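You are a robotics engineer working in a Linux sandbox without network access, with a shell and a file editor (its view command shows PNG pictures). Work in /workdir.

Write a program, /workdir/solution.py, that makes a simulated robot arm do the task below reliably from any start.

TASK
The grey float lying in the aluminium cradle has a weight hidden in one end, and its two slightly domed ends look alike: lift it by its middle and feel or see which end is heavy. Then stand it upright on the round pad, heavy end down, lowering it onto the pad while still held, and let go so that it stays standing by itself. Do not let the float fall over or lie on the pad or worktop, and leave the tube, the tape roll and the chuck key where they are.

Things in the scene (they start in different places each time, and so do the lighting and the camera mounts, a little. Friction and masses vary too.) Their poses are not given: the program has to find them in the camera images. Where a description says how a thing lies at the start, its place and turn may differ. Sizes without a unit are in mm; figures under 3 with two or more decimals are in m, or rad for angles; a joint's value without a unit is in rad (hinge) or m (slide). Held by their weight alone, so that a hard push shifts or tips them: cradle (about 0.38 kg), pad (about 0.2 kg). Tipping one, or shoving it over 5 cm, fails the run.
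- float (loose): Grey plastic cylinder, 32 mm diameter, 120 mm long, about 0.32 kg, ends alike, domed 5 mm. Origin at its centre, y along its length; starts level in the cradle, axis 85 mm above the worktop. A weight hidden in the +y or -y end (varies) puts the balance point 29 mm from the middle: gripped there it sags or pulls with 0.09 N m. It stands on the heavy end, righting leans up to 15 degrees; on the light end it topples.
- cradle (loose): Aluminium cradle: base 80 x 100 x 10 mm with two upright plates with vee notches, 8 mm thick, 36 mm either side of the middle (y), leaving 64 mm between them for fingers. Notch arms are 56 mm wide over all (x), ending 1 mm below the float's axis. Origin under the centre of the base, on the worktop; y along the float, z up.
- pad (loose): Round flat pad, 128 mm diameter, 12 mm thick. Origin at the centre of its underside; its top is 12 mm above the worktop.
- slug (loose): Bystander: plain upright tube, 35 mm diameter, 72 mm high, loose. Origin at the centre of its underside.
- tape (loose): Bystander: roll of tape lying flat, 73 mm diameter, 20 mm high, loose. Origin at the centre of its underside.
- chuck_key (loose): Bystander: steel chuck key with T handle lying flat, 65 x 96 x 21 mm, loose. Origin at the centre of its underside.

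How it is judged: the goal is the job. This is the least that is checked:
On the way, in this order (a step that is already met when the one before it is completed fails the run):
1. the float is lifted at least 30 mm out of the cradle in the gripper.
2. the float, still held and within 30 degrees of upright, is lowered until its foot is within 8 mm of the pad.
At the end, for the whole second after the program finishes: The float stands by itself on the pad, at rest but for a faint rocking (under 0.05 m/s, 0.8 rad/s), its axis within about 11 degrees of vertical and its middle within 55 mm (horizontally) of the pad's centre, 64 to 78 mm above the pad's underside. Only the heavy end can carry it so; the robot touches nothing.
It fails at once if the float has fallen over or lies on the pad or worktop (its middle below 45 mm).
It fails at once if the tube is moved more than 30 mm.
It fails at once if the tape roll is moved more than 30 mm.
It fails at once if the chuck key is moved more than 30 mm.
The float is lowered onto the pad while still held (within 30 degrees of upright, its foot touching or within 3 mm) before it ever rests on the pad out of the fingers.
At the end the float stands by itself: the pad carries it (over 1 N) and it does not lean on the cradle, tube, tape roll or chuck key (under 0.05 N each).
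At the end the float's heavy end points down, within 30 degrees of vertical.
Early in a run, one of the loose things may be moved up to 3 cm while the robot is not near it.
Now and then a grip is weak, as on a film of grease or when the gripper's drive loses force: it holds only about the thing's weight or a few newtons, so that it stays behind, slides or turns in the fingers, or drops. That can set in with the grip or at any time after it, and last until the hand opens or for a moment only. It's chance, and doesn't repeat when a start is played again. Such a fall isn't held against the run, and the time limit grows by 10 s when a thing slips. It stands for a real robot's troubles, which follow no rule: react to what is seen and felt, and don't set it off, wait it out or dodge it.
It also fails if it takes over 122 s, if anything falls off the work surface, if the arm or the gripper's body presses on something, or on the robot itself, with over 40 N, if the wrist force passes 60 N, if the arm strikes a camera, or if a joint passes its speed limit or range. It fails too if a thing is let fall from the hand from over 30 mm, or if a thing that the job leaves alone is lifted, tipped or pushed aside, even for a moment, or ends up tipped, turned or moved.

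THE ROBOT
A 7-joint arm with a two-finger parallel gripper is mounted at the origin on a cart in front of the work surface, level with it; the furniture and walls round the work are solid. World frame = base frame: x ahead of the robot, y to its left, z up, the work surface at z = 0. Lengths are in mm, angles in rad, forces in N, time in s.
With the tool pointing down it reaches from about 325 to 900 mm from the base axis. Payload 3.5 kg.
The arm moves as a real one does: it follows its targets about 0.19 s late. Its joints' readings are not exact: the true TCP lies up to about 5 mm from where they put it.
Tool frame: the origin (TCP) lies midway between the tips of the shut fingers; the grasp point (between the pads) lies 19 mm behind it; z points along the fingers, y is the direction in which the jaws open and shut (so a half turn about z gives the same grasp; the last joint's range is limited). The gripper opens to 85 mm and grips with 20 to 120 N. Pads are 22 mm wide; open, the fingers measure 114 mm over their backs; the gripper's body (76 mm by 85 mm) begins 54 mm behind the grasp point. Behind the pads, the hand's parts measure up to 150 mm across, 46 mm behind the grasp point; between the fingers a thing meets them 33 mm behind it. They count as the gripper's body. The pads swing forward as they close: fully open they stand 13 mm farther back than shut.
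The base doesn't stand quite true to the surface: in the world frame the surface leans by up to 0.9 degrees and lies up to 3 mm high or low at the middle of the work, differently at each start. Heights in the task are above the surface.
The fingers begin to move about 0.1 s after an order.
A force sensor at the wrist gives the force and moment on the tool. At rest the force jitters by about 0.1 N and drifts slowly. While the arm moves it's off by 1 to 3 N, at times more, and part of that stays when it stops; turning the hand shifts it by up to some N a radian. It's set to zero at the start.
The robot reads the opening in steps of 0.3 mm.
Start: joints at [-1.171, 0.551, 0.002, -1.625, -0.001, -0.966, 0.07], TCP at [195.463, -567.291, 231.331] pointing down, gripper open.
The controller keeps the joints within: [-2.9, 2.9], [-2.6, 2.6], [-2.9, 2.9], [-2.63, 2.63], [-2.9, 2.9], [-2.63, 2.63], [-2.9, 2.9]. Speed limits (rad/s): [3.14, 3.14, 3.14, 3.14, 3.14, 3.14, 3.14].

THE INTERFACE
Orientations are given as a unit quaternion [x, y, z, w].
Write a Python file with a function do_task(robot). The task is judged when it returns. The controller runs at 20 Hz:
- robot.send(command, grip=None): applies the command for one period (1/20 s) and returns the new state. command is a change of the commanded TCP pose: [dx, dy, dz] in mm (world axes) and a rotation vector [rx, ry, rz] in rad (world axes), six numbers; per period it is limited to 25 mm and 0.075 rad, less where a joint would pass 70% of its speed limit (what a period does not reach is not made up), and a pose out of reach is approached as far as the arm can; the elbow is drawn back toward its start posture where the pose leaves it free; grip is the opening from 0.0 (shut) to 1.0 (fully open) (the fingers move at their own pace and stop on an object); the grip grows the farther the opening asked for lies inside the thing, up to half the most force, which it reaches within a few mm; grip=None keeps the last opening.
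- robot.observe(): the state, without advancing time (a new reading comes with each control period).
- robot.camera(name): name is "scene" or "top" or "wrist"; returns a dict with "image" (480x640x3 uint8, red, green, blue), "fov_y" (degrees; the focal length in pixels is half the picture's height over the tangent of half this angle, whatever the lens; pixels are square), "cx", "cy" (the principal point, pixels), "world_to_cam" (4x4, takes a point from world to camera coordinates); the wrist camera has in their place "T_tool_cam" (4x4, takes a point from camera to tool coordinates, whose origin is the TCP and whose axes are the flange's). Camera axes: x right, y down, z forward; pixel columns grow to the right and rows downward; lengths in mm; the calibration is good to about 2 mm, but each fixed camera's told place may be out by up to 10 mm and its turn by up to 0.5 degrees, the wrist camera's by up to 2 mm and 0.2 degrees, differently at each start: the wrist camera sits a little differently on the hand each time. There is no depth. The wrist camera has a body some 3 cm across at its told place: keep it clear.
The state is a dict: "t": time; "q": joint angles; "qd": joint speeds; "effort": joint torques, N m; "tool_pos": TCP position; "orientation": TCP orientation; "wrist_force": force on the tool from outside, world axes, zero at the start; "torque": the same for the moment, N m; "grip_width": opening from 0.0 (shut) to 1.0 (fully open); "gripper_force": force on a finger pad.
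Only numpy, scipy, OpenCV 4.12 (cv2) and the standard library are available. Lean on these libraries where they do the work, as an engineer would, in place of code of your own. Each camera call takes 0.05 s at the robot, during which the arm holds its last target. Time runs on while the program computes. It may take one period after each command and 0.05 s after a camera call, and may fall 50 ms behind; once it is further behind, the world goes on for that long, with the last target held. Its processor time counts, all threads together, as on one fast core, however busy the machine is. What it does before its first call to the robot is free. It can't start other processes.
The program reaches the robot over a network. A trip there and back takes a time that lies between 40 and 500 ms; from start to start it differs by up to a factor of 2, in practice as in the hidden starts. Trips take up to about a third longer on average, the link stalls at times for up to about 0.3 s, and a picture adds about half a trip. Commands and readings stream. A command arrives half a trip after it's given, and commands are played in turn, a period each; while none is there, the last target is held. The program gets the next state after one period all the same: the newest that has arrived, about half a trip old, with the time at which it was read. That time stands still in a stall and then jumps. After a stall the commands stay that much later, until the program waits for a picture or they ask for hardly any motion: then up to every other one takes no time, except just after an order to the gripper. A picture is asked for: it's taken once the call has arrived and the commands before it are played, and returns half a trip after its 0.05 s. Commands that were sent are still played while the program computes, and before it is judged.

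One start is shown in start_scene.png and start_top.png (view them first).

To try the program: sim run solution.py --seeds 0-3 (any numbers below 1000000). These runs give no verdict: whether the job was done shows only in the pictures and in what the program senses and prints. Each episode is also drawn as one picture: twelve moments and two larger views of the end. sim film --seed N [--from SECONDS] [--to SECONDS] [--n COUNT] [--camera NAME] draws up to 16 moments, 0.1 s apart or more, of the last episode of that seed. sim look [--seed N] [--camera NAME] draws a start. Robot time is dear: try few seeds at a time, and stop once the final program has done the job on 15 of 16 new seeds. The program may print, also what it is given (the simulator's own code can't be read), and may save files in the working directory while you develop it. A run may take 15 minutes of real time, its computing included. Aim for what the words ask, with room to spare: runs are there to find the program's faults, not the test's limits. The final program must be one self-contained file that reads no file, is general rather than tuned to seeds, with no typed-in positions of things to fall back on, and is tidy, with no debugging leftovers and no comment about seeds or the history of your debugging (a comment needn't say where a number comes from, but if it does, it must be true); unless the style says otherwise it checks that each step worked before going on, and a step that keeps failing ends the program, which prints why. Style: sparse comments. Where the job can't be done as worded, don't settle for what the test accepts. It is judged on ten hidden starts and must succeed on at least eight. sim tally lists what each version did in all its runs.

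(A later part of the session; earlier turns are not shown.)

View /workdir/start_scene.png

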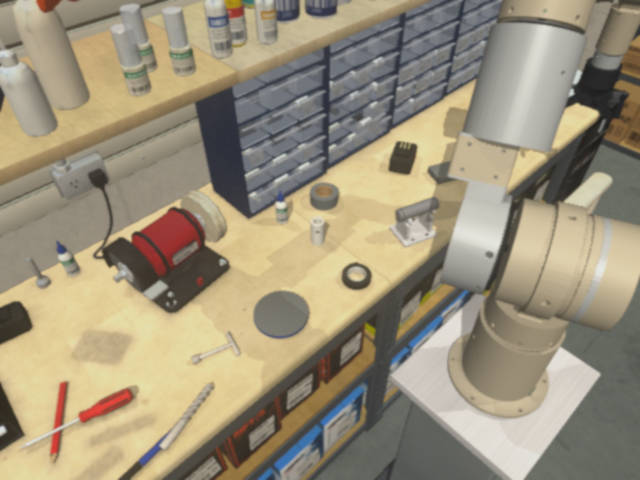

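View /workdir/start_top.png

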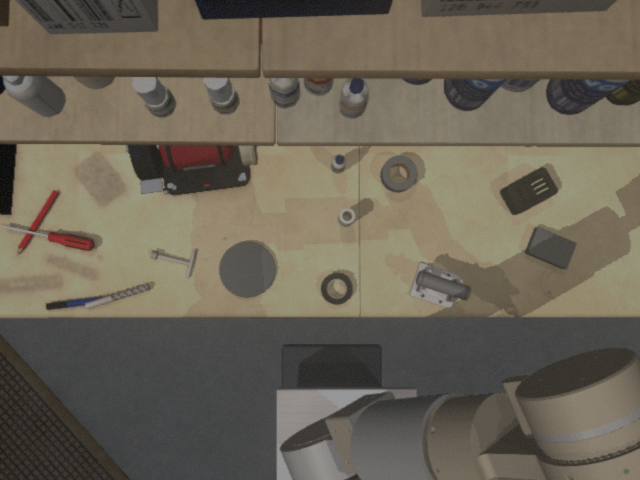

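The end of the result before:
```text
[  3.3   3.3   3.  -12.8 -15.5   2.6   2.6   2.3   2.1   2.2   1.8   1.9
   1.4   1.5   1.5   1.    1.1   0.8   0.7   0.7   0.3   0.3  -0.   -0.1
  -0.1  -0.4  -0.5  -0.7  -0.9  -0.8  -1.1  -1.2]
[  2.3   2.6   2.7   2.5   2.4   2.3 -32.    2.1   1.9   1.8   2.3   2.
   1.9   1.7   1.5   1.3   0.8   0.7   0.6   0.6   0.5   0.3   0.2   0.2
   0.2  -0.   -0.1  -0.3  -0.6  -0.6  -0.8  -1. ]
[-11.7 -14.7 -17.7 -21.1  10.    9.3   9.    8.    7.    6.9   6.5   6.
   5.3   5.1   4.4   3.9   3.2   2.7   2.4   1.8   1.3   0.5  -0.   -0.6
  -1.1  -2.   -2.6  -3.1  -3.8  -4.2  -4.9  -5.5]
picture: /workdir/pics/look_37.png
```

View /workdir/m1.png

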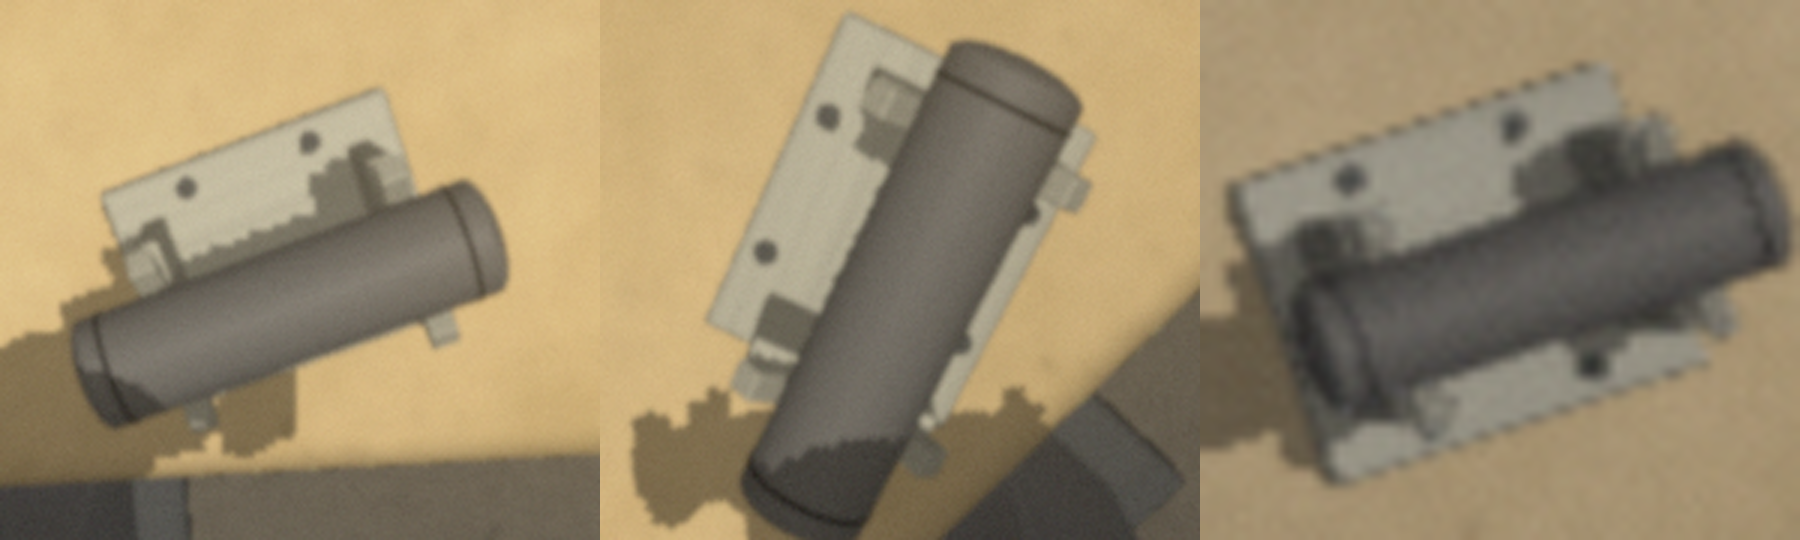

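```bash
cd /workdir; cat > kin.py <<'E'
import numpy as np,pickle
from scipy.spatial.transform import Rotation as R
np.set_printoptions(precision=2,suppress=True,linewidth=170)
Q0=np.array([-1.171,0.551,0.002,-1.625,-0.001,-0.966,0.07])
AX=np.array([[0,0,1],[0,1,0],[0,0,1],[0,-1,0],[0,0,1],[0,-1,0],[0,0,1.]])
OF=np.array([[0,0,343.9],[0,117.3,526.5],[0,-94.3,0],[0,0,392.1],[0,-64.3,0],[0,0,337.9],[0,0,0]])
OF=np.array([[0,0,343.9],[0,117.3,0],[0,-94.3,526.5],[0,0,0],[0,-64.3,392.1],[0,0,0],[0,0,337.9]])
def fk(q):
    r=np.eye(3);p=np.zeros(3);ps=[];ax=[]
    for i in range(7):
        ps.append(p);ax.append(r@AX[i]);r=r@R.from_rotvec(AX[i]*q[i]).as_matrix();p=p+r@OF[i]
    J=np.array([np.r_[np.cross(a,p-o)/1000,a] for a,o in zip(ax,ps)]).T
    return p,r@np.diag([-1,-1,1]),J,np.array(ps)
if __name__=='__main__':
    log,pics=pickle.load(open('d/probe.pkl','rb'))
    for s in log[10::8]:
        p,r,J,_=fk(s['q']);n=np.linalg.svd(J)[2][-1];n*=np.sign(n[2])
        print(round(s['t'],2),np.abs(p-s['tool_pos']).max().round(1),s['q'],n,'%.3f  %.3f'%(n@(s['q']-Q0),n@s['qd']))
E
python3 kin.py
```

```text
2.46 0.1 [-1.17  0.56  0.   -1.63  0.   -0.97  0.07] [-0.43 -0.17  0.65 -0.21 -0.42  0.05  0.37] 0.000  -0.001
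2.88 0.1 [-1.15  0.53  0.01 -1.66 -0.   -0.95  0.04] [-0.44 -0.17  0.66 -0.21 -0.41  0.04  0.37] -0.001  -0.007
3.27 0.1 [-1.09  0.48  0.03 -1.75 -0.02 -0.91 -0.03] [-0.46 -0.16  0.66 -0.21 -0.38  0.04  0.36] -0.010  -0.037
3.63 0.1 [-0.99  0.42  0.06 -1.85 -0.03 -0.87 -0.12] [-0.49 -0.16  0.67 -0.21 -0.34  0.03  0.34] -0.032  -0.068
4.0 0.1 [-0.87  0.36  0.1  -1.94 -0.05 -0.84 -0.2 ] [-0.52 -0.15  0.68 -0.21 -0.3   0.02  0.32] -0.068  -0.104
4.43 0.1 [-0.73  0.32  0.14 -2.   -0.06 -0.83 -0.28] [-0.55 -0.15  0.69 -0.2  -0.26  0.02  0.3 ] -0.124  -0.135
4.87 0.1 [-0.62  0.31  0.15 -2.02 -0.06 -0.82 -0.34] [-0.55 -0.15  0.69 -0.2  -0.26  0.02  0.29] -0.186  -0.125
6.06 0.1 [-0.54  0.32  0.08 -2.   -0.03 -0.82 -0.38] [-0.54 -0.16  0.69 -0.2  -0.28  0.02  0.3 ] -0.304  -0.004
6.46 0.1 [-0.54  0.32  0.07 -2.   -0.03 -0.82 -0.38] [-0.54 -0.16  0.69 -0.2  -0.28  0.02  0.31] -0.305  -0.002
6.87 0.1 [-0.52  0.33  0.05 -1.99 -0.02 -0.82 -0.35] [-0.53 -0.16  0.68 -0.2  -0.29  0.03  0.31] -0.329  -0.085
7.21 0.1 [-0.48  0.35  0.   -1.99 -0.   -0.8  -0.25] [-0.52 -0.17  0.67 -0.2  -0.32  0.03  0.33] -0.350  -0.068
7.65 0.1 [-0.44  0.39 -0.06 -1.98  0.03 -0.77 -0.08] [-0.49 -0.18  0.65 -0.2  -0.36  0.04  0.37] -0.355  -0.028
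8.03 0.1 [-0.4   0.43 -0.11 -1.98  0.07 -0.74  0.09] [-0.46 -0.19  0.62 -0.2  -0.4   0.05  0.4 ] -0.340  -0.005
8.43 0.1 [-0.37  0.45 -0.15 -1.98  0.1  -0.72  0.22] [-0.44 -0.19  0.61 -0.2  -0.43  0.06  0.42] -0.316  0.014
11.22 0.1 [-0.37  0.46 -0.15 -1.98  0.1  -0.71  0.26] [-0.44 -0.19  0.6  -0.2  -0.44  0.07  0.42] -0.294  0.003
11.6 0.1 [-0.37  0.46 -0.15 -1.98  0.1  -0.71  0.26] [-0.44 -0.19  0.6  -0.2  -0.44  0.07  0.42] -0.294  0.009
11.99 0.1 [-0.43  0.46 -0.11 -1.96  0.13 -0.75  0.21] [-0.45 -0.19  0.62 -0.2  -0.41  0.07  0.41] -0.299  0.016
12.39 0.1 [-0.57  0.48 -0.04 -1.9   0.21 -0.87  0.09] [-0.46 -0.18  0.65 -0.2  -0.37  0.1   0.37] -0.298  0.014
12.82 0.1 [-0.72  0.54  0.05 -1.81  0.3  -1.05 -0.02] [-0.47 -0.16  0.68 -0.21 -0.33  0.13  0.35] -0.282  0.024
13.19 0.0 [-0.8   0.59  0.09 -1.76  0.34 -1.15 -0.07] [-0.46 -0.15  0.69 -0.21 -0.32  0.14  0.34] -0.268  0.025
14.43 0.0 [-0.82  0.59  0.11 -1.76  0.34 -1.16 -0.07] [-0.47 -0.15  0.69 -0.21 -0.32  0.14  0.34] -0.246  -0.001
14.81 0.0 [-0.82  0.59  0.11 -1.76  0.34 -1.16 -0.07] [-0.47 -0.15  0.69 -0.21 -0.32  0.14  0.34] -0.245  0.016
15.24 0.0 [-0.77  0.55  0.12 -1.82  0.34 -1.11 -0.07] [-0.48 -0.15  0.69 -0.21 -0.3   0.14  0.34] -0.240  -0.001
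15.61 0.1 [-0.61  0.45  0.13 -1.94  0.33 -1.   -0.03] [-0.51 -0.15  0.7  -0.2  -0.27  0.12  0.32] -0.247  -0.037
16.02 0.1 [-0.31  0.33  0.15 -2.06  0.29 -0.87  0.13] [-0.54 -0.15  0.7  -0.2  -0.24  0.1   0.29] -0.289  -0.096
16.43 0.1 [ 0.05  0.28  0.18 -2.08  0.17 -0.79  0.42] [-0.56 -0.14  0.7  -0.2  -0.23  0.06  0.28] -0.360  -0.142
16.83 0.0 [ 0.33  0.31  0.19 -2.01  0.01 -0.81  0.67] [-0.55 -0.14  0.7  -0.2  -0.25  0.04  0.3 ] -0.404  -0.152
17.19 0.1 [ 0.48  0.35  0.18 -1.94 -0.07 -0.85  0.77] [-0.53 -0.14  0.69 -0.21 -0.28  0.02  0.31] -0.423  -0.147
```

```bash
cd /workdir; cat > ik.py <<'E'
from kin import *
def track(q,p1,r1,n=40):
    p0,r0,_,_=fk(q);rv=R.from_matrix(r1@r0.T).as_rotvec();mx=np.abs(q);sp=0
    for u in np.linspace(0,1,n+1)[1:]:
        pt=p0+(p1-p0)*u;rt=R.from_rotvec(rv*u).as_matrix()@r0;qa=q
        for _ in range(3):
            p,r,J,ps=fk(q);e=np.r_[(pt-p)/1000,R.from_matrix(rt@r.T).as_rotvec()]
            Ji=np.linalg.pinv(J);q=q+Ji@e+(np.eye(7)-Ji@J)@np.array([0,0,-q[2],0,0,0,0])*0.05
        mx=np.maximum(mx,np.abs(q));sp=max(sp,np.abs(q-qa).max()*n)
    return q,mx,sp,ps
def ori(az,tilt):  # camera side points to az; tilt>0: fingers lean away from the camera side
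    return (R.from_euler('z',az)*R.from_euler('x',np.pi)*R.from_euler('y',-tilt)).as_matrix()
if __name__=='__main__':
  for fx,fy in ((380,-250),(460,-170),(380,250),(460,170)):
   for yaw in (-0.45,0.45):
    for side in (1,-1):
        q,*_=track(Q0,np.array([fx,fy,200.]),ori(0,0));az=side*np.pi/2+yaw
        q,*_=track(q,np.array([fx,fy,66.]),ori(az,0));qa=q
        r=ori(az,np.radians(30));q,mx,sp,ps=track(q,np.array([fx,fy,85.])+19*r[:,2],r)
        print((fx,fy),yaw,side,qa,q,'wrist',ps[5].round())
  for px,py in ((380,150),(450,280),(380,-150),(450,-280)):
    for az in np.radians([-150,-120,-90,-60,60,90,120,150]):
        q,*_=track(Q0,np.array([px,-py,200.]),ori(0,0));s=np.sign(az)*np.pi/2
        q,*_=track(q,np.array([px,-py,200.]),ori(s,np.radians(30)))
        r=ori(az,np.radians(-60));q,mx,sp,ps=track(q,np.array([px,py,72.])+19*r[:,2],r)
        print((px,py),round(np.degrees(az)),q,mx,round(sp,1),'elbow',ps[3].round(),'wrist',ps[5].round())
E
python3 ik.py
```

```text
(380, -250) -0.45 1 [-0.59  0.6   0.13 -2.2  -0.21 -0.35 -1.41] [ 0.1   0.87 -0.39 -2.14 -0.59 -0.37 -0.72] wrist [ 449. -106.  361.]
(380, -250) -0.45 -1 [-0.35  0.7  -0.21 -2.04  0.33 -0.43  1.21] [-0.93  0.72  0.12 -1.96  0.6  -0.77  0.69] wrist [ 311. -394.  361.]
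(380, -250) 0.45 1 [-0.66  0.58  0.22 -2.25 -0.36 -0.35 -2.16] [ 0.16  0.93 -0.51 -2.36  0.1   0.38 -2.22] wrist [ 311. -106.  361.]
(380, -250) 0.45 -1 [-0.41  0.66 -0.11 -2.09  0.18 -0.4   0.46] [-0.69  0.82  0.06 -1.73  0.21 -1.07  0.33] wrist [ 449. -394.  361.]
(460, -170) -0.45 1 [-0.37  0.63  0.13 -2.11 -0.19 -0.42 -1.2 ] [ 0.13  0.83 -0.18 -2.   -0.58 -0.64 -0.61] wrist [529. -26. 361.]
(460, -170) -0.45 -1 [-0.13  0.73 -0.21 -1.95  0.3  -0.49  1.47] [-0.73  0.72  0.15 -1.95  0.69 -0.69  0.82] wrist [ 391. -314.  361.]
(460, -170) 0.45 1 [-0.44  0.61  0.23 -2.15 -0.33 -0.41 -1.97] [ 0.46  1.01 -0.62 -2.22 -0.13  0.17 -1.75] wrist [391. -26. 361.]
(460, -170) 0.45 -1 [-0.19  0.69 -0.11 -1.99  0.16 -0.46  0.7 ] [-0.52  0.84  0.08 -1.67  0.29 -1.08  0.47] wrist [ 529. -314.  361.]
(380, 250) -0.45 1 [ 0.57  0.6   0.14 -2.21 -0.23 -0.35 -0.23] [ 0.77  0.83  0.03 -1.8  -0.22 -1.03 -0.17] wrist [449. 394. 361.]
(380, 250) -0.45 -1 [ 0.81  0.69 -0.2  -2.05  0.31 -0.43  2.4 ] [-0.06  0.58  0.73 -2.61  0.21  0.38  2.3 ] wrist [311. 106. 361.]
(380, 250) 0.45 1 [ 0.5   0.58  0.23 -2.25 -0.37 -0.35 -0.98] [ 1.05  0.79 -0.13 -2.09 -0.65 -0.63 -0.48] wrist [311. 394. 361.]
(380, 250) 0.45 -1 [ 0.74  0.66 -0.1  -2.09  0.15 -0.4   1.64] [ 0.13  0.68  0.21 -2.07  0.72 -0.61  0.79] wrist [449. 106. 361.]
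(460, 170) -0.45 1 [ 0.33  0.63  0.14 -2.11 -0.2  -0.42 -0.49] [ 0.6   0.86  0.   -1.75 -0.3  -1.02 -0.3 ] wrist [529. 314. 361.]
(460, 170) -0.45 -1 [ 0.58  0.73 -0.2  -1.95  0.29 -0.49  2.18] [-0.45  0.63  0.79 -2.35  0.92  0.01  1.25] wrist [391.  26. 361.]
(460, 170) 0.45 1 [ 0.26  0.61  0.23 -2.15 -0.34 -0.41 -1.26] [ 0.9   0.83 -0.25 -2.08 -0.71 -0.5  -0.63] wrist [391. 314. 361.]
(460, 170) 0.45 -1 [ 0.51  0.69 -0.1  -2.    0.15 -0.46  1.42] [ 0.    0.74  0.15 -1.89  0.57 -0.78  0.78] wrist [529.  26. 361.]
(380, 150) -150 [ 0.52  1.15 -0.05 -1.45  0.   -1.59  3.09] [0.59 1.15 0.22 2.05 0.49 1.59 3.09] 3.4 elbow [403. 259. 564.] wrist [619. 288. 231.]
(380, 150) -120 [ 0.76  1.13 -0.1  -1.59 -0.24 -1.43  2.93] [0.76 1.13 0.3  2.13 0.49 1.43 2.93] 3.5 elbow [325. 344. 576.] wrist [518. 389. 231.]
(380, 150) -90 [ 1.09  1.15 -0.29 -1.8  -0.4  -1.1   2.77] [1.09 1.15 0.48 2.22 0.49 1.12 2.77] 3.4 elbow [193. 430. 582.] wrist [380. 426. 231.]
(380, 150) -60 [ 1.58  1.45 -0.75 -1.99 -0.08 -0.52  2.28] [1.58 1.45 0.76 2.31 0.49 1.12 2.28] 4.0 elbow [-51. 515. 468.] wrist [242. 389. 231.]
(380, 150) 60 [-1.26  1.41  1.6  -2.81  0.82  0.61 -2.14] [1.26 1.41 1.67 2.81 1.46 0.66 2.71] 10.0 elbow [ 279. -472.  332.] wrist [242. -89. 231.]
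(380, 150) 90 [-0.58  0.96  0.35 -2.18  1.09 -0.79 -2.97] [0.58 0.96 0.42 2.4  1.09 0.79 2.97] 2.8 elbow [ 394. -224.  616.] wrist [ 380. -126.  231.]
(380, 150) 120 [-0.34  0.97  0.32 -1.9   0.63 -1.08 -2.7 ] [0.37 0.97 0.33 2.4  0.93 1.08 2.7 ] 2.8 elbow [ 433. -127.  618.] wrist [518. -89. 231.]
(380, 150) 150 [-0.12  1.02  0.31 -1.68  0.33 -1.36 -2.68] [0.22 1.02 0.31 2.4  0.93 1.36 2.68] 3.0 elbow [464. -32. 594.] wrist [619.  12. 231.]
(450, 280) -150 [ 0.59  1.29  0.02 -0.98  0.05 -1.92  3.21] [0.7  1.29 0.24 1.85 0.42 1.92 3.21] 3.5 elbow [409. 300. 487.] wrist [689. 418. 231.]
(450, 280) -120 [ 0.79  1.27 -0.03 -1.11 -0.22 -1.78  2.93] [0.79 1.27 0.3  1.94 0.42 1.78 2.93] 3.5 elbow [338. 371. 503.] wrist [588. 519. 231.]
(450, 280) -90 [ 1.03  1.22 -0.17 -1.38 -0.42 -1.45  2.72] [1.03 1.22 0.45 2.04 0.42 1.45 2.72] 3.4 elbow [230. 433. 539.] wrist [450. 556. 231.]
(450, 280) -60 [ 1.43  1.35 -0.61 -1.64 -0.33 -0.88  2.41] [1.43 1.35 0.71 2.14 0.42 1.32 2.41] 3.9 elbow [ 32. 502. 512.] wrist [312. 519. 231.]
(450, 280) 60 [-0.75  1.28  1.47 -2.7   0.47  0.83 -1.63] [0.92 1.28 1.53 2.7  1.05 0.83 2.15] 5.4 elbow [ 461. -286.  401.] wrist [312.  41. 231.]
(450, 280) 90 [-0.34  0.97  0.46 -2.07  1.29 -0.71 -2.86] [0.41 0.97 0.48 2.19 1.29 0.71 2.86] 2.4 elbow [ 442. -126.  607.] wrist [450.   4. 231.]
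(450, 280) 120 [-0.14  1.    0.37 -1.72  0.73 -1.08 -2.52] [0.31 1.   0.37 2.19 0.98 1.08 2.52] 2.4 elbow [461. -38. 600.] wrist [588.  41. 231.]
(450, 280) 150 [ 0.04  1.09  0.36 -1.41  0.41 -1.45 -2.49] [0.27 1.09 0.36 2.18 0.98 1.45 2.49] 2.7 elbow [481.  49. 557.] wrist [689. 142. 231.]
(380, -150) -150 [ 0.17  1.15 -0.21 -1.66 -0.28 -1.3   2.82] [0.34 1.15 0.25 2.14 0.79 1.3  2.82] 2.7 elbow [461. 107. 576.] wrist [619. -12. 231.]
(380, -150) -120 [ 0.47  1.17 -0.36 -1.93 -0.5  -0.91  2.77] [0.53 1.17 0.37 2.14 0.79 0.91 2.77] 2.3 elbow [406. 241. 581.] wrist [518.  89. 231.]
(380, -150) -90 [ 0.92  1.5  -0.76 -2.17 -0.34 -0.22  2.48] [0.92 1.5  0.76 2.23 0.79 0.8  2.48] 2.0 elbow [277. 443. 447.] wrist [380. 126. 231.]
(380, -150) -60 [ 0.99  1.68 -0.7  -2.4   0.51  0.53  1.56] [0.99 1.68 0.73 2.42 0.79 0.8  1.65] 2.3 elbow [250. 469. 347.] wrist [242.  89. 231.]
(380, -150) 60 [-1.2   0.96  0.3  -2.05  0.87 -0.94 -2.82] [1.2  0.96 0.65 2.48 0.89 1.03 2.82] 5.2 elbow [ 186. -407.  624.] wrist [ 242. -389.  231.]
(380, -150) 90 [-0.93  1.    0.22 -1.77  0.55 -1.25 -2.73] [0.93 1.   0.32 2.32 0.56 1.25 2.73] 4.3 elbow [ 289. -351.  611.] wrist [ 380. -426.  231.]
(380, -150) 120 [-0.72  1.06  0.21 -1.58  0.27 -1.48 -2.78] [0.72 1.06 0.24 2.24 0.47 1.48 2.78] 3.8 elbow [ 369. -289.  586.] wrist [ 518. -389.  231.]
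(380, -150) 150 [-0.5   1.09  0.21 -1.5   0.01 -1.59 -2.92] [0.7  1.09 0.22 2.19 0.47 1.59 2.92] 3.7 elbow [ 429. -207.  571.] wrist [ 619. -288.  231.]
(450, -280) -150 [-0.03  1.23 -0.23 -1.4  -0.41 -1.39  2.67] [0.37 1.23 0.26 1.94 0.8  1.39 2.67] 2.1 elbow [490.  12. 539.] wrist [ 689. -142.  231.]
(450, -280) -120 [ 0.24  1.22 -0.43 -1.76 -0.64 -0.89  2.64] [0.43 1.22 0.43 1.94 0.8  0.89 2.64] 1.8 elbow [461. 145. 559.] wrist [588. -41. 231.]
(450, -280) -90 [ 0.62  1.62 -0.92 -2.04 -0.34 -0.03  2.31] [0.63 1.62 0.92 2.09 0.8  0.74 2.31] 2.5 elbow [397. 355. 394.] wrist [450.  -4. 231.]
(450, -280) -60 [ 0.52  1.61 -0.76 -2.26  0.42  0.77  1.28] [0.69 1.61 0.78 2.3  0.8  0.77 1.61] 2.3 elbow [435. 305. 384.] wrist [312. -41. 231.]
(450, -280) 60 [-1.19  1.01  0.3  -1.66  0.73 -1.16 -2.54] [1.19 1.01 0.53 2.29 0.73 1.25 2.55] 4.6 elbow [ 197. -419.  598.] wrist [ 312. -519.  231.]
(450, -280) 90 [-0.98  1.12  0.24 -1.33  0.46 -1.54 -2.57] [0.98 1.12 0.29 2.14 0.46 1.54 2.57] 4.1 elbow [ 291. -387.  554.] wrist [ 450. -556.  231.]
(450, -280) 120 [-0.78  1.21  0.24 -1.1   0.19 -1.81 -2.73] [0.78 1.21 0.24 2.04 0.41 1.81 2.73] 3.8 elbow [ 372. -336.  510.] wrist [ 588. -519.  231.]
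(450, -280) 150 [-0.59  1.25  0.22 -1.05 -0.11 -1.91 -2.99] [0.78 1.25 0.22 1.97 0.41 1.91 2.99] 3.6 elbow [ 433. -262.  492.] wrist [ 689. -418.  231.]
```

```bash
cd /workdir; cat > vis.py <<'E'
import cv2
import numpy as np
from scipy.ndimage import map_coordinates
from scipy.optimize import least_squares
from scipy.spatial.transform import Rotation as Rot

RADIUS, HALF, DOME = 16.0, 60.0, 5.0
AXIS_HEIGHT = 85.0
PAD_RADIUS, PAD_TOP = 64.0, 12.0
UP = np.array([0.0, 0.0, 1.0])
SEARCH_LOW, SEARCH_HIGH, CELL = np.array([280.0, -600.0]), np.array([720.0, 600.0]), 2.0


def unit(v):
    return v / np.linalg.norm(v, axis=-1, keepdims=True)


class View:
    """A picture with its camera's pose in the world frame."""

    def __init__(self, shot, state):
        if "T_tool_cam" in shot:
            self.tool = np.eye(4)
            self.tool[:3, :3] = Rot.from_quat(state["orientation"]).as_matrix()
            self.tool[:3, 3] = state["tool_pos"]
            pose = self.tool @ np.asarray(shot["T_tool_cam"])
        else:
            pose = np.linalg.inv(shot["world_to_cam"])
        self.rot, self.eye = pose[:3, :3], pose[:3, 3]
        self.image = shot["image"]
        self.focal = self.image.shape[0] / 2 / np.tan(np.radians(shot["fov_y"]) / 2)
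        self.centre = np.array([shot["cx"], shot["cy"]])
        log = np.log(cv2.GaussianBlur(self.image.astype(np.float32), (0, 0), 0.8) + 12)
        self.light = log.mean(axis=2)
        self.yellow = (log[..., 0] + log[..., 1]) / 2 - log[..., 2]

    def project(self, points):
        cam = (points - self.eye) @ self.rot
        return self.centre + self.focal * cam[..., :2] / np.maximum(cam[..., 2:], 1.0)

    def plan(self, channel, height):
        """A channel of the picture, resampled onto a level grid at the given height."""
        xs, ys = (np.arange(a, b, CELL) for a, b in zip(SEARCH_LOW, SEARCH_HIGH))
        grid = np.stack(np.meshgrid(xs, ys, [height], indexing="ij"), -1)[:, :, 0]
        uv = self.project(grid).astype(np.float32)
        return cv2.remap(channel, uv, None, cv2.INTER_LINEAR, borderMode=cv2.BORDER_REPLICATE)


def grey_map(view, height):
    """Per cell, from 0 to 1: how much greyer and darker than the worktop, but not black."""
    light, yellow = view.plan(view.light, height), view.plan(view.yellow, height)
    wood = yellow > np.percentile(yellow, 50)
    dark = np.median(light[wood]) - light
    grey = 1 - yellow / np.median(yellow[wood])
    return np.clip((grey - 0.25) / 0.2, 0, 1) * np.clip((dark - 0.15) / 0.2, 0, 1) * np.clip((1.5 - dark) / 0.3, 0, 1)


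def peaks(score, count):
    score = score.copy()
    for _ in range(count):
        i, j = np.unravel_index(score.argmax(), score.shape)
        yield i, j, float(score[i, j])
        cv2.circle(score, (int(j), int(i)), int(40 / CELL), -1.0, -1)


def match(grey, inside, around):
    return cv2.filter2D(grey, -1, (inside / inside.sum() - around / around.sum()).astype(np.float32))


KX, KY = np.mgrid[-80:81:CELL, -80:81:CELL]


def spot_pad(view):
    r = np.hypot(KX, KY)
    score = match(grey_map(view, PAD_TOP), r < PAD_RADIUS - 2, (r > PAD_RADIUS + 2) & (r < PAD_RADIUS + 14))
    i, j, best = next(peaks(score, 1))
    return np.r_[SEARCH_LOW + CELL * np.array([i, j]), PAD_TOP], best


def spot_floats(view, height, count):
    grey = grey_map(view, height)
    yaws = np.radians(np.arange(0, 180, 7.5))
    scores = []
    for yaw in yaws:
        along = np.abs(KX * np.cos(yaw) + KY * np.sin(yaw))
        across = np.abs(KY * np.cos(yaw) - KX * np.sin(yaw))
        out = np.maximum(along - HALF, across - RADIUS)
        scores.append(match(grey, out < -1, (out > 2) & (out < 12)))
    scores = np.array(scores)
    for i, j, best in peaks(scores.max(axis=0), count):
        yaw = yaws[scores[:, i, j].argmax()]
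        yield np.r_[SEARCH_LOW + CELL * np.array([i, j]), height], np.array([np.cos(yaw), np.sin(yaw), 0.0]), best
E
cat > t1.py <<'E'
from vis import *
import pickle,time
np.set_printoptions(precision=2,suppress=True,linewidth=170)
log,pics=pickle.load(open('d/probe.pkl','rb'));c=dict(pics[0][1]);ims=[]
for k in [1,3,5,7,9,11]+list(range(14,38)):
    c['image']=cv2.imread(f'pics/look_{k}.png')[...,::-1];t=time.time();v=View(c,None)
    p,s=spot_pad(v);f=list(spot_floats(v,85,2))
    print(k,p[:2],round(s,2),f[0][0][:2],round(np.degrees(np.arctan2(f[0][1][1],f[0][1][0]))-90),round(f[0][2],2),round(f[1][2],2),round(time.time()-t,2))
    im=c['image'][...,::-1].copy();cv2.circle(im,v.project(p).astype(int),4,(0,0,255),-1);cv2.line(im,*v.project(f[0][0]+np.outer([-60,60],f[0][1])).astype(int),(0,255,0));ims.append(im[130:330,100:600])
cv2.imwrite('m1.png',np.vstack([np.hstack(ims[i:i+4]) for i in range(2,30,4)]))
E
python3 t1.py
```

View /workdir/m1.png

```text
1 [432. 270.] 1.0 [ 390. -244.] 15 0.75 0.55 0.24
3 [ 398. -174.] 1.0 [422. 208.] -15 0.71 0.65 0.17
5 [372. 182.] 0.95 [ 394. -226.] 0 0.75 0.64 0.17
7 [ 386. -208.] 1.0 [398. 276.] -15 0.88 0.55 0.17
9 [386. 200.] 0.97 [280. 352.] 0 0.85 0.85 0.17
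11 [ 398. -178.] 0.98 [ 280. -130.] 0 0.82 0.8 0.2
14 [400. 266.] 1.0 [ 388. -154.] -15 0.85 0.55 0.21
15 [ 438. -254.] 0.99 [ 280. -550.] 0 0.85 0.84 0.2
16 [438. 140.] 0.98 [280. -36.] 0 0.83 0.81 0.17
17 [ 408. -166.] 0.98 [424. 180.] -22 0.85 0.79 0.17
18 [ 334. -176.] 0.79 [394. 174.] -37 0.83 0.57 0.16
19 [378. 254.] 0.98 [ 392. -248.] -22 0.85 0.81 0.18
20 [394. 180.] 1.0 [ 384. -230.] -15 0.82 0.56 0.21
21 [410. 250.] 1.0 [ 426. -172.] 30 0.62 0.57 0.16
22 [ 428. -292.] 1.0 [280. 140.] 0 0.85 0.84 0.16
23 [440. 250.] 0.98 [ 280. -366.] 0 0.84 0.84 0.17
24 [ 378. -218.] 1.0 [454. 162.] -8 0.76 0.54 0.17
25 [420. 194.] 0.98 [280. 178.] 0 0.84 0.84 0.17
26 [412. 248.] 0.97 [ 280. -118.] 0 0.85 0.85 0.17
27 [406. 184.] 1.0 [280. 552.] 0 0.84 0.83 0.18
28 [ 358. -140.] 0.99 [280. 484.] 0 0.81 0.78 0.18
29 [386. 224.] 0.99 [ 368. -174.] 0 0.87 0.85 0.17
30 [ 428. -152.] 0.99 [452. 290.] -15 0.86 0.81 0.23
31 [386. 192.] 0.97 [ 280. -420.] 0 0.84 0.84 0.23
32 [ 354. -208.] 0.85 [280. -86.] 0 0.81 0.79 0.24
33 [ 400. -172.] 1.0 [280. 458.] 0 0.84 0.83 0.23
34 [450. 178.] 0.98 [ 280. -284.] 0 0.82 0.79 0.18
35 [ 362. -198.] 0.93 [280. 356.] 0 0.85 0.85 0.18
36 [ 340. -242.] 0.86 [376. 158.] -22 0.91 0.55 0.18
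37 [ 450. -142.] 0.99 [404. 220.] 0 0.85 0.82 0.18
```

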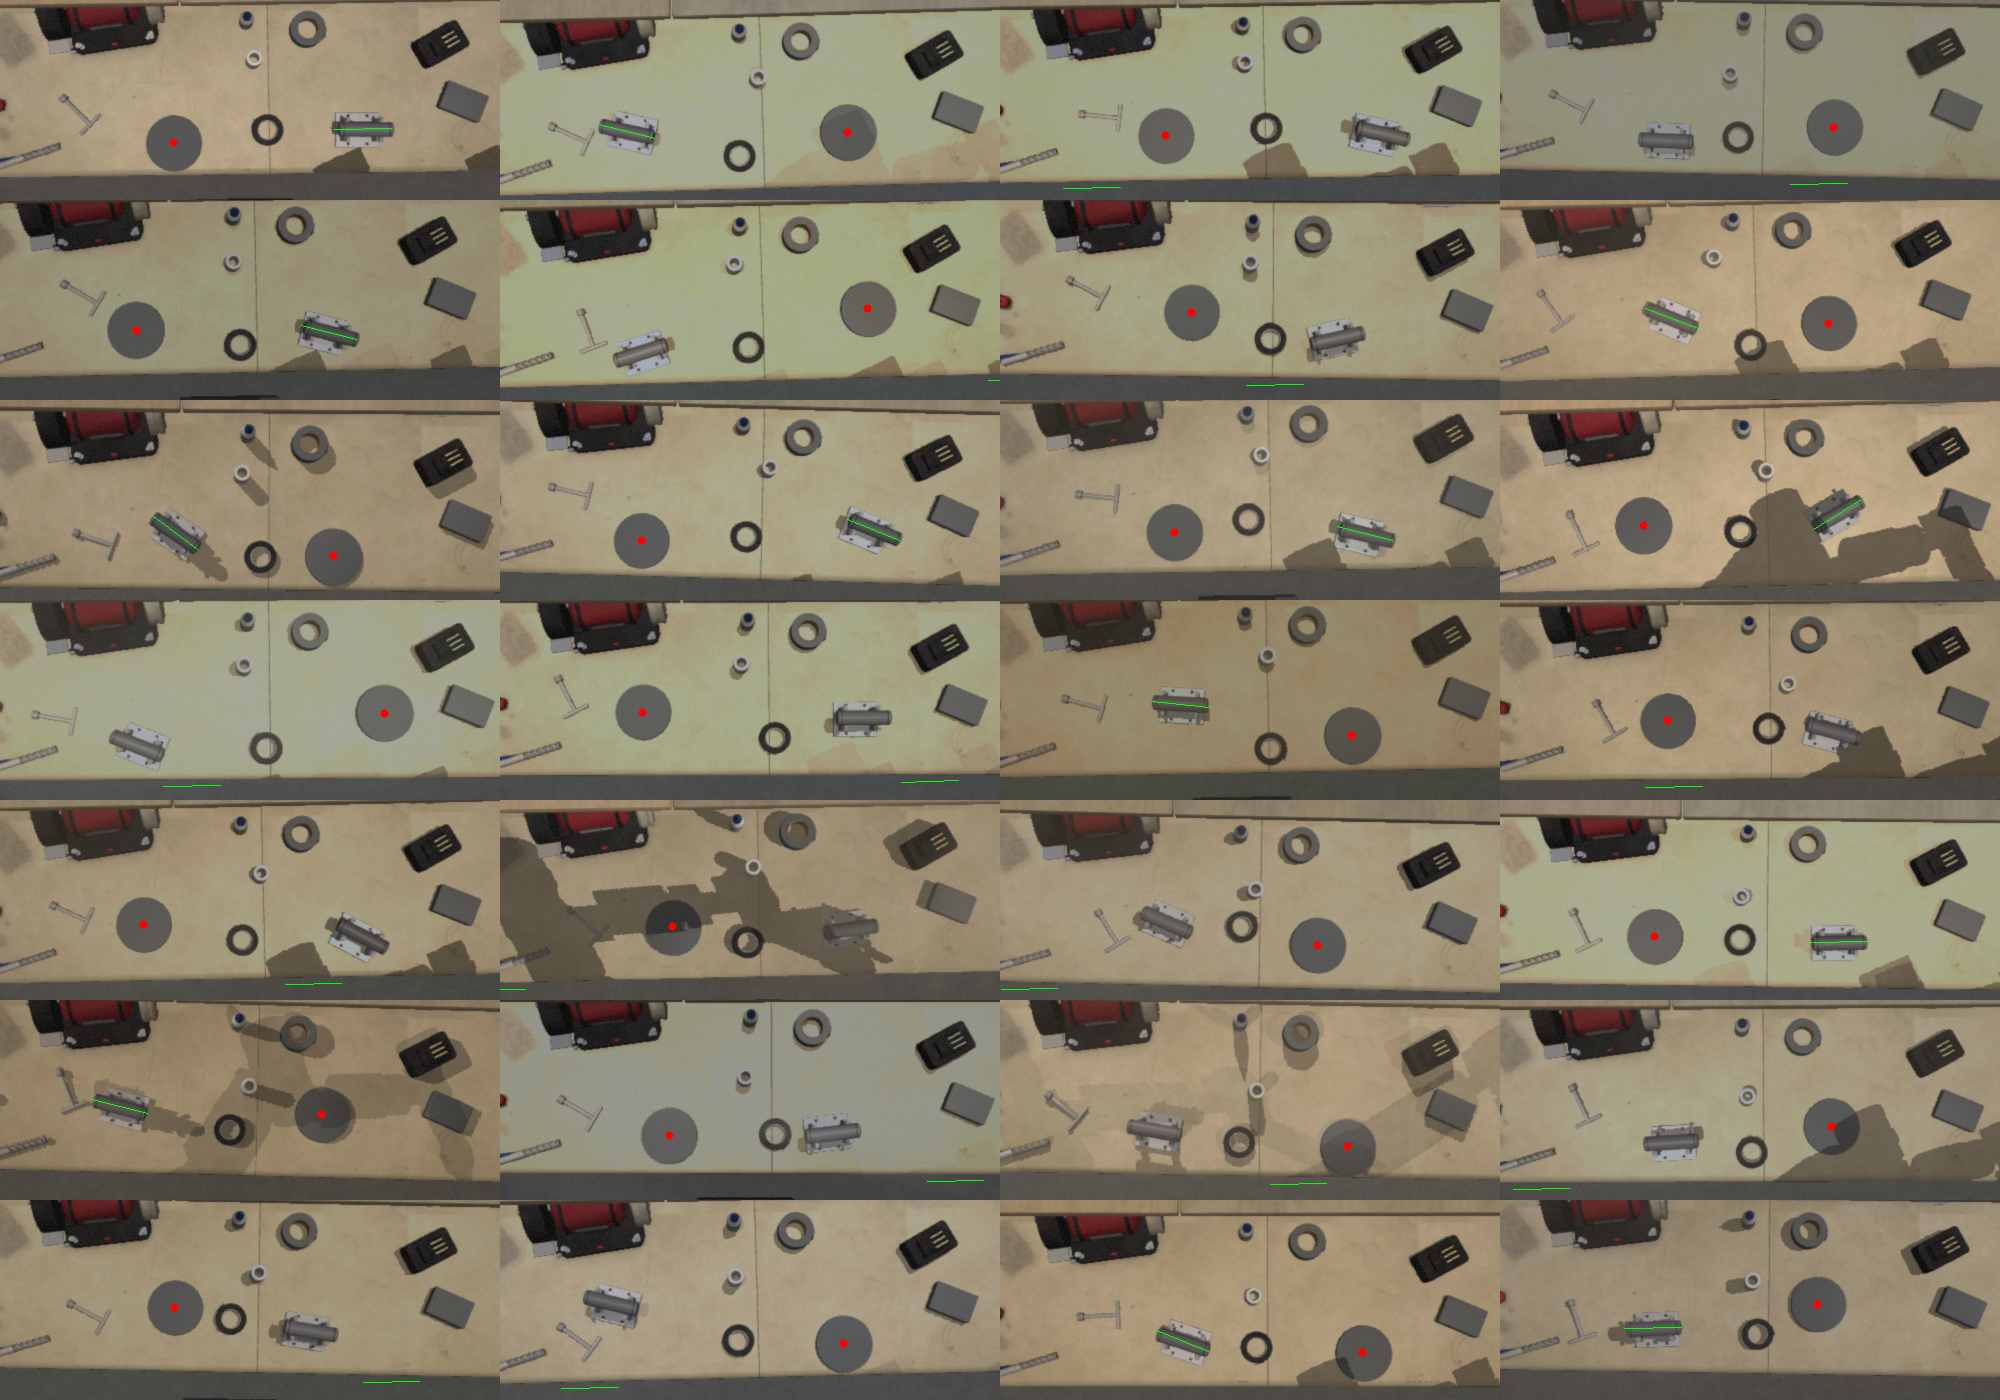

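```bash
cd /workdir; cat > ns.py <<'E'
from kin import *
log,pics=pickle.load(open('d/probe.pkl','rb'))
A=[];b=[]
for s in log:
    if np.abs(s['qd']).max()<0.05: continue
    p,r,J,_=fk(s['q']);n=np.linalg.svd(J)[2][-1];n*=np.sign(n[2]);A.append(n*(s['q']-Q0));b.append(n@s['qd'])
A=np.array(A);b=np.array(b)
for idx in ([0,1,2,3,4,5,6],[1,2,3,4,5],[2],[2,4],[1,2,3],[1,2,3,4,5,6]):
    x=np.linalg.lstsq(A[:,idx],b,rcond=None)[0];print(idx,x,np.std(A[:,idx]@x-b),b.std())
E
python3 ns.py
python3 - <<'E'
s=open('vis.py').read()
s=s.replace("""(inside / inside.sum() - around / around.sum()).astype(np.float32))""","""(inside / inside.sum() - around / around.sum()).astype(np.float32),
                        borderType=cv2.BORDER_REPLICATE)""")
s=s.replace("""        across = np.abs(KY * np.cos(yaw) - KX * np.sin(yaw))
        out = np.maximum(along - HALF, across - RADIUS)
        scores.append(match(grey, out < -1, (out > 2) & (out < 12)))""","""        across = KY * np.cos(yaw) - KX * np.sin(yaw)
        out = np.maximum(along - HALF, np.abs(across) - RADIUS)
        rim = (out > 2) & (out < 12)
        scores.append(np.minimum(*(match(grey, out < -1, rim & (side * across > 0)) for side in (1, -1))))""")
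s+='''

def across_axes(axis):
    a = unit(np.cross(axis, np.eye(3)[np.argmin(np.abs(axis))]))
    return a, np.cross(axis, a)


def float_outline(centre, axis, eye):
    """Points on the float's silhouette as seen from eye, and the surface normals there."""
    along = (eye - centre) @ axis
    radial = eye - centre - along * axis
    toward = unit(radial)
    side = np.cross(axis, toward)
    reach = max(np.linalg.norm(radial), RADIUS + 0.1)
    points, normals = [], []
    for sign in (1, -1):
        normal = RADIUS / reach * toward + sign * np.sqrt(1 - (RADIUS / reach) ** 2) * side
        for s in np.linspace(-1, 1, 24) * (HALF - DOME - 2):
            points.append(centre + s * axis + RADIUS * normal)
            normals.append(normal)
        # Each dome is half a unit sphere, squashed along the axis.
        basis = np.array([toward, side, sign * axis])
        size = np.array([RADIUS, RADIUS, DOME])
        seen = np.array([reach, 0, sign * along - HALF + DOME]) / size
        far = np.linalg.norm(seen)
        out = np.array([-seen[2], 0, seen[0]]) / far
        for a in np.linspace(-np.pi, np.pi, 36, endpoint=False):
            p = seen / far ** 2 + np.sqrt(1 - far ** -2) * (np.cos(a) * out + np.sin(a) * np.array([0, 1, 0]))
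            if p[2] > 0:
                points.append(centre + sign * (HALF - DOME) * axis + (p * size) @ basis)
                normals.append(unit(p / size) @ basis)
    return np.array(points), np.array(normals)


def find_edges(view, points, normals, span):
    """For each outline point: its pixel, the outward direction, and the best edge's offset and strength."""
    uv = view.project(points)
    out = unit(view.project(points + 0.5 * normals) - uv)
    steps = np.arange(-span - 1, span + 1.1, 0.5)
    line = (uv[:, None] + steps[:, None] * out[:, None]).transpose(2, 0, 1)[::-1]
    light, yellow = (map_coordinates(c, line, order=1, mode="nearest") for c in (view.light, view.yellow))
    d_light, d_yellow = light[:, 4:] - light[:, :-4], yellow[:, 4:] - yellow[:, :-4]
    strength = np.maximum(d_light, -0.4 * d_light).clip(0, 0.3) + 0.2 * np.abs(d_light) + 2.5 * np.maximum(d_yellow, 0)
    steps = steps[2:-2]
    best = (strength * (1 - 0.5 * (steps / span) ** 2)).argmax(axis=1)
    rows = np.arange(len(best))[:, None]
    near = np.clip(best[:, None] + np.arange(-3, 4), 0, len(steps) - 1)
    weight = strength[rows, near] ** 4 + 1e-12
    offset = (weight * steps[near]).sum(axis=1) / weight.sum(axis=1)
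    return uv, out, offset, strength[rows[:, 0], best]


def in_picture(view, uv):
    return np.all((uv > 3) & (uv < np.array(view.image.shape[1::-1]) - 4), axis=1)


def fit_outline(views, outline, centre, axis, slack, spans, visible=None):
    """Move a shape until its outline lies on the pictures' edges.

    slack is the expected error of the guess: three shifts (mm) and three turns (rad), world axes.
    Returns the centre, the axis and the share of the outline that was found.
    """
    start, x = (centre, axis), np.zeros(6)

    def carry(points, x):
        return start[0] + x[:3] + Rot.from_rotvec(x[3:]).apply(points - start[0])

    for span in spans:
        terms, hits = [], []
        for view in views:
            points, normals = outline(centre, axis, view.eye)
            uv, out, offset, strength = find_edges(view, points, normals, max(span, 4))
            keep = in_picture(view, uv) & (visible(view, uv) if visible else True)
            hits.append(((np.abs(offset) < 1.3) & (strength > 0.07))[keep])
            keep &= strength > 0.05
            model = start[0] + Rot.from_rotvec(-x[3:]).apply(points - centre)
            terms.append((view, model[keep], (uv + offset[:, None] * out)[keep], out[keep]))

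        def misfit(step):
            x = slack @ step
            gaps = np.concatenate([((v.project(carry(m, x)) - edge) * out).sum(axis=1) for v, m, edge, out in terms])
            soft = max(span / 6, 0.6)
            return np.r_[np.sign(gaps) * np.sqrt(np.log1p((gaps / soft) ** 2)), step]

        x = slack @ least_squares(misfit, np.linalg.lstsq(slack, x, rcond=None)[0], method="lm", max_nfev=60).x
        centre, axis = start[0] + x[:3], Rot.from_rotvec(x[3:]).apply(start[1])
    hits = np.concatenate(hits)
    return centre, axis, hits.sum() / max(len(hits), 30)


def pad_outline(centre, axis, eye):
    a, b = across_axes(axis)
    turn = np.linspace(0, 2 * np.pi, 72, endpoint=False)[:, None]
    normals = np.cos(turn) * a + np.sin(turn) * b
    points = centre + PAD_RADIUS * normals
    facing = ((eye - points) * normals).sum(axis=1, keepdims=True) > 0
    return points - facing * PAD_TOP * axis, normals
'''
open('vis.py','w').write(s)
E
python3 t1.py | cut -c1-100
cat > t2.py <<'E'
from vis import *
import pickle,time
np.set_printoptions(precision=3,suppress=True,linewidth=170)
log,pics=pickle.load(open('d/probe.pkl','rb'));V=[View(c,s) for n,c,s in pics];ims=[]
c0,a0,_=next(spot_floats(V[0],85,1))
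for k in (0,1,3,4,7):
    t=time.time();c,a,q=fit_outline([V[k]],float_outline,c0,a0,np.diag([15,15,8 if k>2 else 1,.01,.01,.15]),(30,20,12,8,4,4) if k>2 else (8,4,4,4));print(k,c,a,q,time.time()-t)
    im=cv2.resize(V[k].image[...,::-1],None,fx=3,fy=3,interpolation=cv2.INTER_CUBIC)
    for p in V[k].project(float_outline(c,a,V[k].eye)[0]): cv2.circle(im,(p*3+1.5).astype(int),1,(0,0,255),-1)
    u,v=(V[k].project(c)*3).astype(int);im=cv2.copyMakeBorder(im,300,300,300,300,0);ims.append(im[v:v+600,u:u+600])
print(fit_outline([V[3],V[4],V[7]],float_outline,c,a,np.diag([15,15,8,.1,.1,.15]),(8,4,4)))
p0,_=spot_pad(V[9]);print(p0)
for k in (8,9,10): print(fit_outline([V[k]],pad_outline,p0,UP,np.diag([15,15,8,.001,.001,.001]),(30,20,12,8,4,4)))
cv2.imwrite('m1.png',np.vstack([np.hstack(ims[:3]),np.hstack(ims[2:])]))
E
python3 t2.py
```

View /workdir/m1.png

```text
[0, 1, 2, 3, 4, 5, 6] [-0.03 -1.35 -0.58 -0.46 -0.49 -0.28 -0.09] 0.005594158108473793 0.06135163422725758
[1, 2, 3, 4, 5] [-0.   -0.65 -0.75 -0.6  -0.99] 0.005820916087007797 0.06135163422725758
[2] [-0.86] 0.043226839286687364 0.06135163422725758
[2, 4] [-0.89 -0.28] 0.03597856085685358 0.06135163422725758
[1, 2, 3] [-4.42 -0.48  0.95] 0.011142316630938719 0.06135163422725758
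[1, 2, 3, 4, 5, 6] [-0.53 -0.62 -0.58 -0.56 -0.73 -0.02] 0.0056943650744405655 0.06135163422725758
1 [432. 270.] 1.0 [ 392. -242.] 15 0.72 0.49 0.34
3 [ 398. -174.] 1.0 [424. 210.] -15 0.7 0.49 0.32
5 [372. 182.] 0.95 [ 396. -226.] 0 0.73 0.49 0.31
7 [ 386. -208.] 1.0 [400. 278.] -15 0.88 0.49 0.31
9 [386. 200.] 0.97 [ 382. -264.] -15 0.72 0.48 0.39
11 [ 398. -178.] 0.98 [378. 194.] 0 0.75 0.48 0.4
14 [400. 266.] 1.0 [ 386. -154.] -15 0.84 0.49 0.38
15 [ 438. -254.] 0.99 [354. 246.] 15 0.66 0.47 0.31
16 [438. 140.] 0.98 [ 372. -172.] 15 0.58 0.49 0.33
17 [ 408. -166.] 0.98 [424. 180.] -22 0.85 0.48 0.33
18 [ 332. -176.] 0.83 [392. 174.] -37 0.8 0.5 0.33
19 [378. 254.] 0.98 [ 392. -244.] -22 0.76 0.49 0.31
20 [394. 180.] 1.0 [ 382. -230.] -15 0.79 0.49 0.31
21 [410. 250.] 1.0 [ 436. -166.] 8 0.54 0.49 0.31
22 [ 428. -292.] 1.0 [370. 256.] -22 0.79 0.47 0.34
23 [440. 250.] 0.98 [ 416. -224.] 8 0.65 0.49 0.4
24 [ 378. -218.] 1.0 [452. 164.] -8 0.68 0.48 0.4
25 [420. 194.] 0.98 [ 392. -162.] -15 0.79 0.48 0.39
26 [412. 248.] 0.97 [ 378. -220.] -22 0.78 0.48 0.38
27 [406. 184.] 1.0 [ 400. -196.] 0 0.53 0.48 0.29
28 [ 358. -140.] 0.99 [412. 192.] -22 0.69 0.5 0.3
29 [386. 224.] 0.99 [ 368. -174.] 0 0.84 0.49 0.3
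30 [ 428. -152.] 0.99 [452. 290.] -15 0.85 0.49 0.3
31 [386. 192.] 0.97 [ 384. -160.] 8 0.51 0.47 0.29
32 [ 354. -208.] 0.85 [398. 218.] -15 0.59 0.48 0.3
33 [ 400. -172.] 1.0 [378. 184.] 8 0.72 0.48 0.3
34 [450. 178.] 0.98 [ 390. -112.] 0 0.68 0.49 0.3
35 [ 362. -198.] 0.93 [456. 310.] -15 0.72 0.5 0.31
36 [ 338. -242.] 0.91 [376. 158.] -22 0.91 0.5 0.33
37 [ 450. -142.] 0.99 [402. 220.] 0 0.81 0.48 0.32
0 [ 390.682 -244.85    84.869] [-0.296  0.955  0.003] 0.8690476190476191 0.030241012573242188
1 [ 399.081 -252.046   84.858] [-0.288  0.957  0.008] 0.7857142857142857 0.019718408584594727
3 [ 395.512 -259.9     83.725] [-0.284  0.959  0.002] 1.0 0.023166418075561523
4 [ 397.03  -259.898   83.662] [-0.284  0.959  0.002] 0.975609756097561 0.02295064926147461
7 [ 395.931 -258.552   83.42 ] [-0.286  0.958 -0.001] 0.7976190476190477 0.05162358283996582
(array([ 396.522, -260.012,   84.398]), array([-0.284,  0.959,  0.013]), np.float64(0.9112903225806451))
[454. 260.  12.]
(array([461.72 , 249.437,   5.346]), array([0., 0., 1.]), np.float64(1.0))
(array([455.185, 263.299,  -4.972]), array([-0.,  0.,  1.]), np.float64(0.8888888888888888))
(array([485.404, 240.105, -24.041]), array([ 0., -0.,  1.]), np.float64(1.0))
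```

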